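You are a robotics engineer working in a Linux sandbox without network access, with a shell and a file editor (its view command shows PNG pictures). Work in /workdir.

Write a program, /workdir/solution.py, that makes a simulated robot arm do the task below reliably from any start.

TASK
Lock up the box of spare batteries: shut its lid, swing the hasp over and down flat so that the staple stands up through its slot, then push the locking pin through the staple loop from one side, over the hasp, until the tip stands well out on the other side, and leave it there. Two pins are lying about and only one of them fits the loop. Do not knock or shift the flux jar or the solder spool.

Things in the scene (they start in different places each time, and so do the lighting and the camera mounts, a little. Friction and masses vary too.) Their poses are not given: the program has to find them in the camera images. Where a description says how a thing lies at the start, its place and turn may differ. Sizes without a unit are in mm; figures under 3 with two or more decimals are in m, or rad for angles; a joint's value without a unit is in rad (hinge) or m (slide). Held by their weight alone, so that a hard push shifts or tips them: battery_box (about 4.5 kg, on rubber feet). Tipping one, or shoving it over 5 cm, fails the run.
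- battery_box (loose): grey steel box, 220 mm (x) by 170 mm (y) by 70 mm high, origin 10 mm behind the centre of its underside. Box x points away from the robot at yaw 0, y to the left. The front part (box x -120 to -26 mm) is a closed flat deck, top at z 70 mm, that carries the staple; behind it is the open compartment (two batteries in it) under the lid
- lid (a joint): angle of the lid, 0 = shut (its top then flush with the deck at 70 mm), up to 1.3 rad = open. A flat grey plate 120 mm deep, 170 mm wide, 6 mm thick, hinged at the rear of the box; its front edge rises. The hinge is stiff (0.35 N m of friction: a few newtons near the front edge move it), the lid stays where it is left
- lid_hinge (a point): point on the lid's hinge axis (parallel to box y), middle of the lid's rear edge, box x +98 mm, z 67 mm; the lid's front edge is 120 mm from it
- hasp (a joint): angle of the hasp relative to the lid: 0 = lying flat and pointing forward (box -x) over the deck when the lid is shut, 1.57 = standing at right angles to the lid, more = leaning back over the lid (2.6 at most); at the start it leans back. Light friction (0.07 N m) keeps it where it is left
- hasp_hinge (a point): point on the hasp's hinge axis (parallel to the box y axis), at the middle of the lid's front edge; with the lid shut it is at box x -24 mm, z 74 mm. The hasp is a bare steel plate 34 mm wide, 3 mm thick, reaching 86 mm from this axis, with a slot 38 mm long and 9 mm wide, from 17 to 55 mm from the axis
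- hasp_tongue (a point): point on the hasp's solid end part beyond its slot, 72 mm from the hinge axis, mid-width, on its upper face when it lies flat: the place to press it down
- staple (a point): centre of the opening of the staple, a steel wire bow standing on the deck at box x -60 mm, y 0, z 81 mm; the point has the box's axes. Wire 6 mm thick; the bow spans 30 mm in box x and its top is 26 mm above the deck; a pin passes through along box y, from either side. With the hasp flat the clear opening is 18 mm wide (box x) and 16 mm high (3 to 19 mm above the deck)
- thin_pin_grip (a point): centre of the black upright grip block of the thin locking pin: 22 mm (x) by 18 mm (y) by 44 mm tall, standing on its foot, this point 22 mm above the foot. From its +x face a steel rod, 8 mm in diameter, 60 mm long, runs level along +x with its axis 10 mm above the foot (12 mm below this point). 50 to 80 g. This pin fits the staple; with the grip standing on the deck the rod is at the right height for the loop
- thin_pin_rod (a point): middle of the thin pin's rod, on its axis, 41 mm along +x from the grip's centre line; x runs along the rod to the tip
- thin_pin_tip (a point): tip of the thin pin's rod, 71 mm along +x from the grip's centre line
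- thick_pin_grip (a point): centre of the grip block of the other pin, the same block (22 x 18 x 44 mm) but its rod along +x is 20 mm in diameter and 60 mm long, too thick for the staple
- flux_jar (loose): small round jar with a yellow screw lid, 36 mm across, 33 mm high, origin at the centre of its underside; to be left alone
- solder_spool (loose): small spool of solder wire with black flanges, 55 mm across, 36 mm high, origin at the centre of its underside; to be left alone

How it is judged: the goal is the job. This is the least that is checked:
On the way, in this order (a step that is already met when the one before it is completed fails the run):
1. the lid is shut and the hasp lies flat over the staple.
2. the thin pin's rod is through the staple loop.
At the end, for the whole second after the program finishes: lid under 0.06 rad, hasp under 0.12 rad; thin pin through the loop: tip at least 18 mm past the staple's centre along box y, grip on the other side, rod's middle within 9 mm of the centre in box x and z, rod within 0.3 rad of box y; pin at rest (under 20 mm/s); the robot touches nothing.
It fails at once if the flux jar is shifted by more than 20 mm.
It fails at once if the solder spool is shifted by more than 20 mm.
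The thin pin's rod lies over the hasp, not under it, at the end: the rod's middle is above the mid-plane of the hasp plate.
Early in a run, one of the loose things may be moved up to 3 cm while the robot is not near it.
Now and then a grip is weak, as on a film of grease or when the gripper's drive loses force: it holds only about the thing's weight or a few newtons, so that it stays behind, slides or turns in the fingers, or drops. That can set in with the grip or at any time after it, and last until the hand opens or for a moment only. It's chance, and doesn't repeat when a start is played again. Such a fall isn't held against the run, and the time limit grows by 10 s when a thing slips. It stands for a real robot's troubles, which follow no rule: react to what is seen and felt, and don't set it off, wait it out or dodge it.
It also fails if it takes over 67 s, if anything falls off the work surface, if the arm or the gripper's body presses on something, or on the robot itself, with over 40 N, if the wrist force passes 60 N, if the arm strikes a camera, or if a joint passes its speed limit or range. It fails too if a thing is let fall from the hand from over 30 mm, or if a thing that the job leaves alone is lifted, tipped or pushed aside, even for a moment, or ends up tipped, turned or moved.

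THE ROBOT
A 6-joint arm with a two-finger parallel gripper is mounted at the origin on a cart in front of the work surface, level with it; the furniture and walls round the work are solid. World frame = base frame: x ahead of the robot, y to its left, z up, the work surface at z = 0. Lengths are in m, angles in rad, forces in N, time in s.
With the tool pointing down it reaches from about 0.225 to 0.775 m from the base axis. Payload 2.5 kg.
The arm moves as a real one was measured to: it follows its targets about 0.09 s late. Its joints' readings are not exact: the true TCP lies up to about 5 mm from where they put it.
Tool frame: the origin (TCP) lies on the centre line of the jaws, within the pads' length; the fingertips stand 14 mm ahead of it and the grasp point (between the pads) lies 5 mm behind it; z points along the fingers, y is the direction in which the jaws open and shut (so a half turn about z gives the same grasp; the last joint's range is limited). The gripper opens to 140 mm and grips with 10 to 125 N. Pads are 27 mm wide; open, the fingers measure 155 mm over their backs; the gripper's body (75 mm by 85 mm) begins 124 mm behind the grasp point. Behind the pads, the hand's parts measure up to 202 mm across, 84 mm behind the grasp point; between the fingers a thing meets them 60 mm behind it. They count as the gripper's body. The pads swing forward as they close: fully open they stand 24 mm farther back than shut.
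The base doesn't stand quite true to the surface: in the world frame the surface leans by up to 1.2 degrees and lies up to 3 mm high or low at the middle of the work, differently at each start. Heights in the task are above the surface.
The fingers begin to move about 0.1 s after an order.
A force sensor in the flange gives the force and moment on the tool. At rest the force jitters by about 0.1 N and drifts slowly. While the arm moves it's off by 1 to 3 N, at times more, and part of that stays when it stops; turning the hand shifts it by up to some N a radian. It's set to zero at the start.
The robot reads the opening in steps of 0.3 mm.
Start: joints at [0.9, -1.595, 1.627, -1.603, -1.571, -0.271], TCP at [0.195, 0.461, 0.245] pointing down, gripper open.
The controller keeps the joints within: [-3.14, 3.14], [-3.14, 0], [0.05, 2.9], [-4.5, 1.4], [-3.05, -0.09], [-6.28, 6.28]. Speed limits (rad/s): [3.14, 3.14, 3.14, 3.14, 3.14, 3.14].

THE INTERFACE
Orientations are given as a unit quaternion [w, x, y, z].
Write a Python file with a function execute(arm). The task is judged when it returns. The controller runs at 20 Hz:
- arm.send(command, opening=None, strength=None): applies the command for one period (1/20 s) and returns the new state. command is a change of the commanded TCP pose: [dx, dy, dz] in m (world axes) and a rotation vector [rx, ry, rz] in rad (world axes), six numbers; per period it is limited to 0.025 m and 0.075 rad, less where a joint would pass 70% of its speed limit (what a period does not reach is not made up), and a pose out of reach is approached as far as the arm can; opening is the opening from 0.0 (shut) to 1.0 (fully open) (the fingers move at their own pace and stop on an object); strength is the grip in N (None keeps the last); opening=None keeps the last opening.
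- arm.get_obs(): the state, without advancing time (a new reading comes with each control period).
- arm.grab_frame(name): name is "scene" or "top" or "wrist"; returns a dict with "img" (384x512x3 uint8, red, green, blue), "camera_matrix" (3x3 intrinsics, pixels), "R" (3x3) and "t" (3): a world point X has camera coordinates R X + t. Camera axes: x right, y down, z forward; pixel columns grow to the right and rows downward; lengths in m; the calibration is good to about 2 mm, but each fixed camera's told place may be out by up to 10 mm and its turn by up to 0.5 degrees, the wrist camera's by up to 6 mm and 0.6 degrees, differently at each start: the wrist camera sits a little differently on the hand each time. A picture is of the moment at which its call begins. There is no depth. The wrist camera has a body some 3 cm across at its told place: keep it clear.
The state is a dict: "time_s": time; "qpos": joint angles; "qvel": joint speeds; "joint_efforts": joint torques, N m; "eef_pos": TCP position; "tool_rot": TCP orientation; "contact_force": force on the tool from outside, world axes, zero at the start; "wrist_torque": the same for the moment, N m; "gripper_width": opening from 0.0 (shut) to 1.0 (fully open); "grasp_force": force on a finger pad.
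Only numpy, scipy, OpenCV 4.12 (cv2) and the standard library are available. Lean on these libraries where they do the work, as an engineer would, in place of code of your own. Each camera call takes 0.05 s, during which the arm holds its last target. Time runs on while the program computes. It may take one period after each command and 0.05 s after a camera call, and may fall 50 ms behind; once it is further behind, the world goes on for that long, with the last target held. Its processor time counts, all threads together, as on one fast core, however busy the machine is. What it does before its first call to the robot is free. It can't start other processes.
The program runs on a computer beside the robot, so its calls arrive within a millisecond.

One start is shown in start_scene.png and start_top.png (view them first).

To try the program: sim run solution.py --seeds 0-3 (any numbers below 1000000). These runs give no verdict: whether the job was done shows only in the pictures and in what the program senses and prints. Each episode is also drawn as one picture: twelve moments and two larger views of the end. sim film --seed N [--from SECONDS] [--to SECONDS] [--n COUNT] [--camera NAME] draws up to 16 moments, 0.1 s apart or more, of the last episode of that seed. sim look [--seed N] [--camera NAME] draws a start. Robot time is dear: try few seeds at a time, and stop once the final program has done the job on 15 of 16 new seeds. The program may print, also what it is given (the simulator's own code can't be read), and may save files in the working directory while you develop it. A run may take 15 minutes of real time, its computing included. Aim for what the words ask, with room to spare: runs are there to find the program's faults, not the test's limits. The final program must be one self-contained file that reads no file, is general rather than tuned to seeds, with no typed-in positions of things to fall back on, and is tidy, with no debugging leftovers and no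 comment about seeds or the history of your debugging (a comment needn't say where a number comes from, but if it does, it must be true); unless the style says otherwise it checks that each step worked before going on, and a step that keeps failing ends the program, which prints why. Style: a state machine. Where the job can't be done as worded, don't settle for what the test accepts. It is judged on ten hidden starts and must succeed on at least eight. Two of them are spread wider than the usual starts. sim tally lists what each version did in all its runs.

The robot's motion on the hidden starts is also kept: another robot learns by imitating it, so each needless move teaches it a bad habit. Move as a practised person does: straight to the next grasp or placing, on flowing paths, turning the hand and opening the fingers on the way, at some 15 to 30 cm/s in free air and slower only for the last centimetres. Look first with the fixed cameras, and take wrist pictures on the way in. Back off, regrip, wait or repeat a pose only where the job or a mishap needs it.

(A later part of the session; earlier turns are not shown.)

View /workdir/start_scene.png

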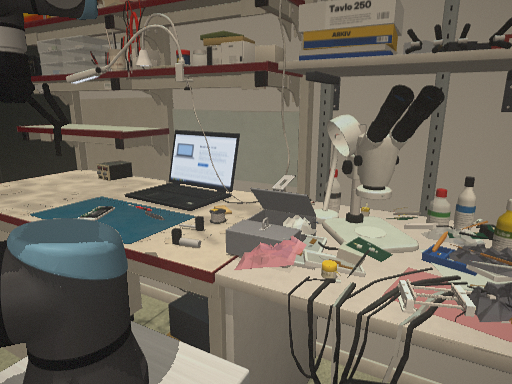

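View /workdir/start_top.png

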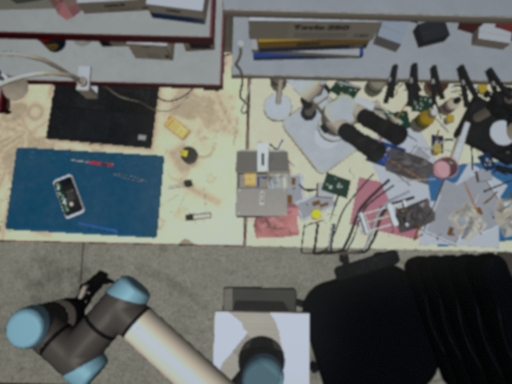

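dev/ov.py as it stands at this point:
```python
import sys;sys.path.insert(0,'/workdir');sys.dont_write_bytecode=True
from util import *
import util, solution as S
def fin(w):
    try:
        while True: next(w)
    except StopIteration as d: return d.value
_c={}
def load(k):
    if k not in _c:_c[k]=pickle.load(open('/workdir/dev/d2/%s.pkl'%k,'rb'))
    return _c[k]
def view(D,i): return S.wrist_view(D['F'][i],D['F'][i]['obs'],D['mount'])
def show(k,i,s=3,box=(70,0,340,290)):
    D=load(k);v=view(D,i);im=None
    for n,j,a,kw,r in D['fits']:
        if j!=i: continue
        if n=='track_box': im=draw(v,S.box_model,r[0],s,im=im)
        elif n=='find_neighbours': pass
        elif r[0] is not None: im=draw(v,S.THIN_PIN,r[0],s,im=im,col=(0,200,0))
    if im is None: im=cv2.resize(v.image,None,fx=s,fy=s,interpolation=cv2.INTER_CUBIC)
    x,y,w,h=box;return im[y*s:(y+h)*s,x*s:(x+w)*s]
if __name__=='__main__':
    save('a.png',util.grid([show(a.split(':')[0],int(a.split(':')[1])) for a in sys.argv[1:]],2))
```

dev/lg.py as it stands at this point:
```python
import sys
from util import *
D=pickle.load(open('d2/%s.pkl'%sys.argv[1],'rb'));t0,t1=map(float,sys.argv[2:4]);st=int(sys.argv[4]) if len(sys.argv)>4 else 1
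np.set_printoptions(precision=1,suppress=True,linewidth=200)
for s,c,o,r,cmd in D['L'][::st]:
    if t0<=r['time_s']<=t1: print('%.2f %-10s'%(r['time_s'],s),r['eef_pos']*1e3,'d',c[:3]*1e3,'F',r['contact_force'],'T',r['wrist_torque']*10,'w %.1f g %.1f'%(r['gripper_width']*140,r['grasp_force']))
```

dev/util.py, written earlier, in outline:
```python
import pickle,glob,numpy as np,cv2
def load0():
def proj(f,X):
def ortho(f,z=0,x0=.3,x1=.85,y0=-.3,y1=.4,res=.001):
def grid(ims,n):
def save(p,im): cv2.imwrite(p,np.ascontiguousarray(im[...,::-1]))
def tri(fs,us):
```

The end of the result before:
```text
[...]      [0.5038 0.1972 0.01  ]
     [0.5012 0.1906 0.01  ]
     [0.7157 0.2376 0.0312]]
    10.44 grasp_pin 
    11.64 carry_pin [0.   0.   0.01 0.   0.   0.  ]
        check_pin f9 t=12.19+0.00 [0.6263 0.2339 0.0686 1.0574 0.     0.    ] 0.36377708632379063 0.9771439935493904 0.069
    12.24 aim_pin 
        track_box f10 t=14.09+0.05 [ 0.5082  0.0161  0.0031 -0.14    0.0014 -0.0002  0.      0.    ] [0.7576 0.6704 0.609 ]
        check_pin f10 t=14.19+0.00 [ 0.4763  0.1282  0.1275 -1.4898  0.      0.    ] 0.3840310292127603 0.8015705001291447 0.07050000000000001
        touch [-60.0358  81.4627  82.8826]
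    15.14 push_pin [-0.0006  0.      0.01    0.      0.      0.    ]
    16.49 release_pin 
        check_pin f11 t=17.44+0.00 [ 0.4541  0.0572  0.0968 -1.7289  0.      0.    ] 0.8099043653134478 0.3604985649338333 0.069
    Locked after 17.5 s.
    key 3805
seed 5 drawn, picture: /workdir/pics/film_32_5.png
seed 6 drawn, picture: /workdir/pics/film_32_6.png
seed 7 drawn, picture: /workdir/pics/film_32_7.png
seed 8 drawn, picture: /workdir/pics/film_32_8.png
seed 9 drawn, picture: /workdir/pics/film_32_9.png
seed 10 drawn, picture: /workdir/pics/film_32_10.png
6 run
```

View /workdir/pics/film_32_6.png

```bash
cd /workdir/dev; python3 ov.py 3805:6 3566:5 3566:10 3674:10; python3 lg.py 3674 12.6 15.0; cat > spd.py <<'E'
import sys
from util import *
from scipy.spatial.transform import Rotation as Ro
ims=[]
for k in sys.argv[1:]:
    L=pickle.load(open('d2/%s.pkl'%k,'rb'))['L']
    t=np.array([l[3]['time_s'] for l in L]);p=np.array([l[3]['eef_pos'] for l in L]);v=np.linalg.norm(np.diff(p,axis=0),axis=1)/np.diff(t)
    R=Ro.from_quat([l[3]['tool_rot'] for l in L],scalar_first=True);w=(R[1:]*R[:-1].inv()).magnitude()/np.diff(t)
    im=np.full((300,1900,3),255,'u1')
    for y in(.1,.2,.3):im[int(280-y*800)]=220
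    for arr,c in((v*800,(0,0,200)),(w*100,(200,0,0)),(p[1:,2]*800,(0,160,0))): cv2.polylines(im,[np.int32(np.c_[t[1:]*100,280-arr])],False,c,1,cv2.LINE_AA)
    for a,b in zip(L,L[1:]):
        if a[0]!=b[0]: x=int(a[3]['time_s']*100);im[:,x]=180;cv2.putText(im,b[0][:7],(x,14),0,.4,(0,0,0))
    ims.append(im)
save('b.png',np.vstack(ims))
E
python3 spd.py 3674 3560 3805
```

View /workdir/dev/a.png

View /workdir/dev/b.png

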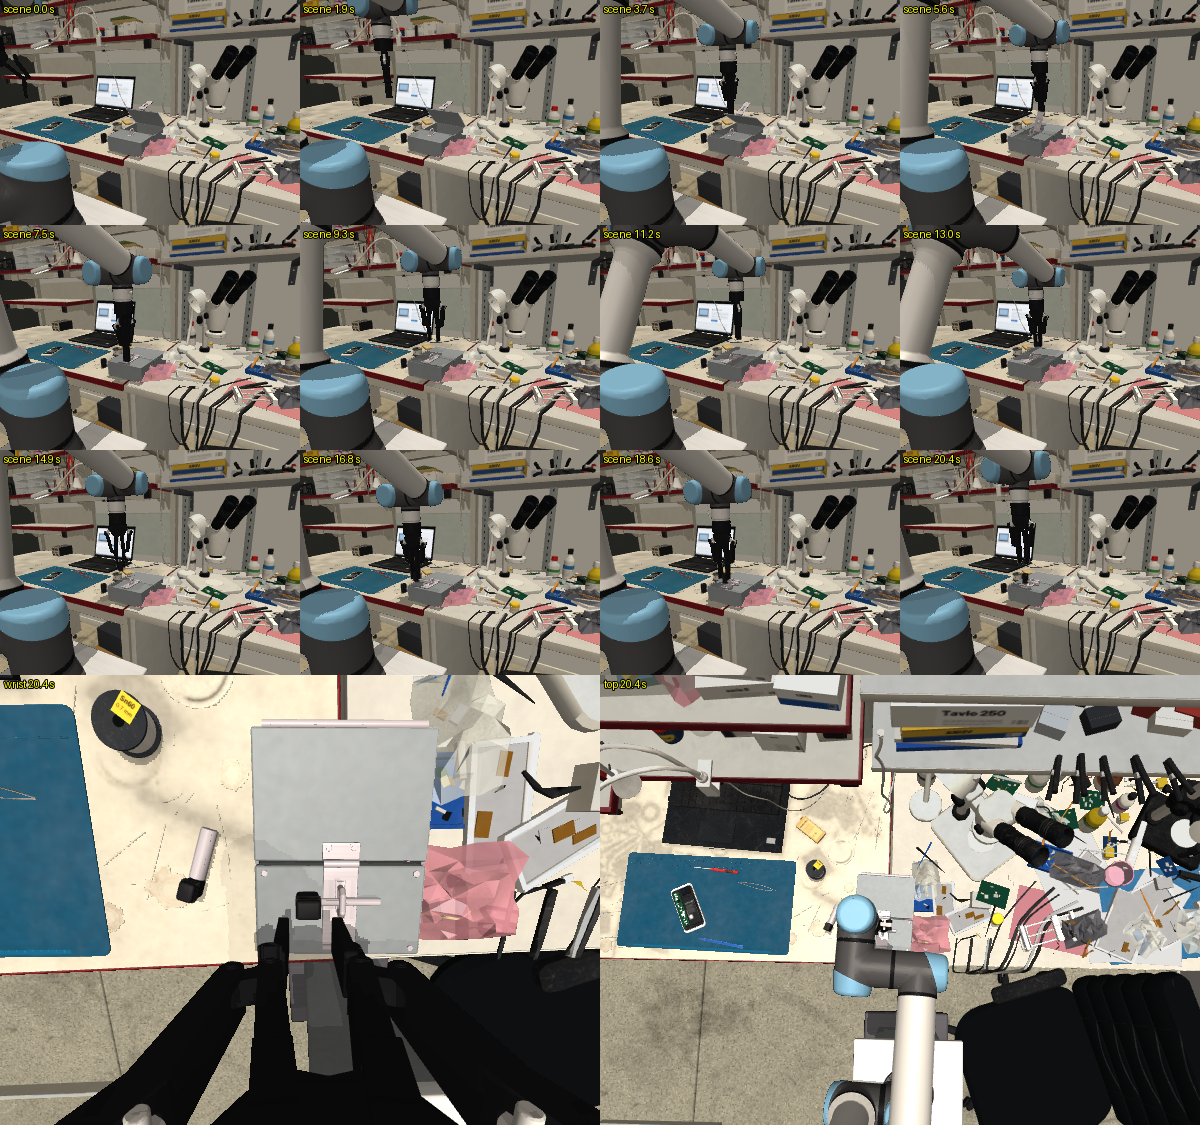

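```text
12.60 aim_pin    [550.4 128.2 110.9] d [ 0.  -1.  -1.8] F [-5.4  0.3 -1.1] T [-0.3 -0.4  1. ] w 17.2 g 20.7
12.65 aim_pin    [550.5 126.9 109.2] d [ 0.  -0.4 -1.7] F [-5.7 -0.1 -0.7] T [-0.4 -0.6  1. ] w 17.2 g 20.7
12.70 aim_pin    [550.5 126.1 107.5] d [ 0.  -0.1 -1.5] F [-5.3 -0.2 -0.5] T [-0.2 -0.5  0.8] w 17.2 g 20.7
12.75 aim_pin    [550.5 125.7 105.8] d [ 0.  -0.  -1.3] F [-5.7 -0.4 -1.3] T [-0.1 -0.5  0.9] w 17.2 g 20.7
12.80 aim_pin    [550.5 125.5 104.4] d [ 0.  0. -1.] F [-6.6  0.  -1. ] T [ 0.  -0.4  1. ] w 17.2 g 20.7
12.85 aim_pin    [550.5 125.5 103.2] d [ 0.   0.  -0.9] F [-5.9 -0.3 -1. ] T [ 0.1 -0.4  0.8] w 17.2 g 20.7
12.90 aim_pin    [550.5 125.5 102.2] d [ 0.   0.  -0.8] F [-5.8 -0.4 -0.3] T [ 0.3 -0.4  0.8] w 17.2 g 20.7
12.95 aim_pin    [550.5 125.5 101.3] d [ 0.   0.  -0.8] F [-5.9 -0.2 -0.3] T [ 0.2 -0.5  1. ] w 17.2 g 20.7
13.00 aim_pin    [550.5 125.5 100.6] d [ 0.   0.  -0.8] F [-5.7 -0.2 -0.6] T [ 0.1 -0.5  1. ] w 17.2 g 20.7
13.05 aim_pin    [550.5 125.5  99.8] d [ 0.   0.  -0.8] F [-5.8 -0.1 -0.5] T [ 0.3 -0.5  0.9] w 17.2 g 20.7
13.10 aim_pin    [550.5 125.5  99.1] d [ 0.   0.  -0.8] F [-5.8  0.1 -0.6] T [ 0.2 -0.5  0.9] w 17.2 g 20.7
13.15 aim_pin    [550.5 125.5  98.3] d [ 0.   0.  -0.8] F [-5.9 -0.3 -0.6] T [ 0.2 -0.4  0.9] w 17.2 g 20.7
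13.20 aim_pin    [550.5 125.5  97.5] d [ 0.   0.  -0.8] F [-6.  -0.7 -0.6] T [ 0.3 -0.4  0.8] w 17.2 g 20.7
13.25 aim_pin    [550.5 125.5  96.8] d [ 0.   0.  -0.7] F [-7.7 -0.   8.8] T [2.  7.7 0.6] w 17.2 g 21.8
13.30 aim_pin    [550.7 125.5  96.7] d [-0.2  0.   1.4] F [-9.1 -0.2 11.3] T [ 0.2 11.7  0.6] w 17.2 g 22.0
13.35 push_pin   [550.6 125.5  96.9] d [ 0. -0.  0.] F [-5.6 -0.6  0.3] T [-0.3 -1.7  1. ] w 17.2 g 20.8
13.40 push_pin   [550.4 125.5  97. ] d [ 0.  -0.1  0.1] F [-6.3 -0.4 -1. ] T [ 0.2 -0.4  1. ] w 17.2 g 20.7
13.45 push_pin   [550.3 125.4  97.1] d [ 0.1 -0.3  0.1] F [-6.  -0.2 -1.1] T [ 0.3 -0.3  1. ] w 17.2 g 20.7
13.50 push_pin   [550.4 125.2  97.2] d [ 0.1 -0.6  0.2] F [-5.9 -0.3 -1.3] T [ 0.4 -0.4  0.9] w 17.2 g 20.7
13.55 push_pin   [550.4 124.7  97.3] d [ 0.2 -0.9  0.2] F [-5.9  0.2 -1. ] T [ 0.4 -0.3  1. ] w 17.2 g 20.7
13.60 push_pin   [550.6 124.   97.5] d [ 0.2 -1.2  0.1] F [-5.9  0.3 -1.2] T [ 0.4 -0.4  0.9] w 17.2 g 20.7
13.65 push_pin   [550.7 123.   97.6] d [ 0.2 -1.4  0.1] F [-5.5  0.4 -1.3] T [ 0.2 -0.3  0.8] w 17.2 g 20.7
13.70 push_pin   [550.9 121.8  97.7] d [ 0.2 -1.5  0. ] F [-5.4  0.6 -1.3] T [ 0.1 -0.4  0.9] w 17.2 g 20.7
13.75 push_pin   [551.1 120.4  97.8] d [ 0.2 -1.5  0. ] F [-5.6  0.  -1.5] T [ 0.1 -0.4  0.9] w 17.2 g 20.7
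13.80 push_pin   [551.2 118.9  97.8] d [ 0.2 -1.5  0. ] F [-5.7  0.4 -1.1] T [ 0.1 -0.5  1. ] w 17.2 g 20.7
13.85 push_pin   [551.4 117.4  97.9] d [ 0.2 -1.6  0. ] F [-5.5  0.2 -1.2] T [ 0.2 -0.3  0.9] w 17.2 g 20.7
13.90 push_pin   [551.6 115.8  97.9] d [ 0.2 -1.8  0. ] F [-5.7  0.2 -1.4] T [ 0.2 -0.3  1. ] w 17.2 g 20.7
13.95 push_pin   [551.8 114.1  97.9] d [ 0.2 -2.2  0. ] F [-5.8  0.4 -0.6] T [ 0.4 -0.4  0.8] w 17.2 g 20.7
14.00 push_pin   [552.  112.2  97.9] d [ 0.3 -2.6  0. ] F [-6.   0.7 -0.9] T [ 0.4 -0.4  1. ] w 17.2 g 20.7
14.05 push_pin   [552.2 109.8  97.9] d [ 0.3 -3.   0. ] F [-5.6  0.7 -1.1] T [ 0.3 -0.3  0.9] w 17.2 g 20.7
14.10 push_pin   [552.5 107.1  98. ] d [ 0.4 -3.3  0. ] F [-6.   1.1 -0.6] T [ 0.5 -0.4  0.9] w 17.2 g 20.7
14.15 push_pin   [552.9 104.1  98. ] d [ 0.4 -3.4  0. ] F [-5.8  0.7 -0.7] T [ 0.3 -0.3  1. ] w 17.2 g 20.7
14.20 push_pin   [553.3 100.8  98. ] d [ 0.4 -3.5  0. ] F [-5.7  0.4 -1.3] T [ 0.  -0.2  1. ] w 17.2 g 20.7
14.25 push_pin   [553.6  97.3  98. ] d [ 0.4 -3.5  0. ] F [-6.2  0.6 -1. ] T [ 0.1 -0.4  1. ] w 17.2 g 20.7
14.30 push_pin   [554.   93.9  98. ] d [ 0.4 -3.5  0. ] F [-5.8  0.4 -1.6] T [ 0.1 -0.3  0.8] w 17.2 g 20.7
14.35 push_pin   [554.4  90.4  98. ] d [ 0.4 -3.3  0. ] F [-5.5  0.4 -1.4] T [ 0.  -0.4  0.9] w 17.2 g 20.7
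14.40 push_pin   [554.8  87.1  98.1] d [ 0.3 -2.9  0. ] F [-5.1 -0.5 -1. ] T [ 0.  -0.3  0.8] w 17.2 g 20.7
14.45 push_pin   [555.1  83.9  98.1] d [ 0.3 -2.3  0. ] F [-5.7 -0.4 -0.7] T [-0.4 -0.4  0.9] w 17.2 g 20.7
14.50 push_pin   [555.4  81.3  98.1] d [ 0.2 -1.5  0. ] F [-5.6 -0.3 -1.5] T [-0.6 -0.5  0.9] w 17.2 g 20.7
14.55 push_pin   [555.6  79.3  98.1] d [ 0.1 -0.8  0. ] F [-5.2  0.4 -0.8] T [-0.5 -0.5  1. ] w 17.2 g 20.7
14.60 push_pin   [555.8  77.9  98.1] d [ 0.  -0.3  0. ] F [-5.5 -0.  -0.9] T [-0.5 -0.5  0.9] w 17.2 g 20.7
14.65 push_pin   [555.8  77.2  98.1] d [ 0.  -0.1  0. ] F [-5.6 -0.2 -1. ] T [-0.2 -0.4  0.9] w 17.2 g 20.7
14.70 release_pin [555.9  76.9  98.1] d [0. 0. 0.] F [-5.5  0.1 -1. ] T [ 0.  -0.3  0.9] w 17.2 g 20.7
14.75 release_pin [555.9  76.8  98.1] d [0. 0. 0.] F [-5.8  0.  -0.8] T [ 0.1 -0.5  1. ] w 17.2 g 20.7
14.80 release_pin [555.9  76.8  98.1] d [0. 0. 0.] F [-5.8  0.3 -0.3] T [ 0.  -0.4  1. ] w 27.2 g 0.0
14.85 release_pin [555.9  76.8  98.2] d [0. 0. 0.] F [-5.7  0.3 -0.1] T [ 0.1 -0.5  0.9] w 37.3 g 0.0
14.90 release_pin [555.9  76.8  98.2] d [0.  0.  0.3] F [-5.6  0.2 -0.1] T [ 0.1 -0.4  0.9] w 37.9 g 0.0
14.95 release_pin [555.9  76.8  98.4] d [0.  0.  1.2] F [-5.6  0.1 -0.6] T [ 0.  -0.4  0.9] w 37.9 g 0.0
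15.00 release_pin [555.8  76.8  99.1] d [0.  0.  2.8] F [-5.5  0.6 -0.6] T [ 0.1 -0.5  1. ] w 37.9 g 0.0
```

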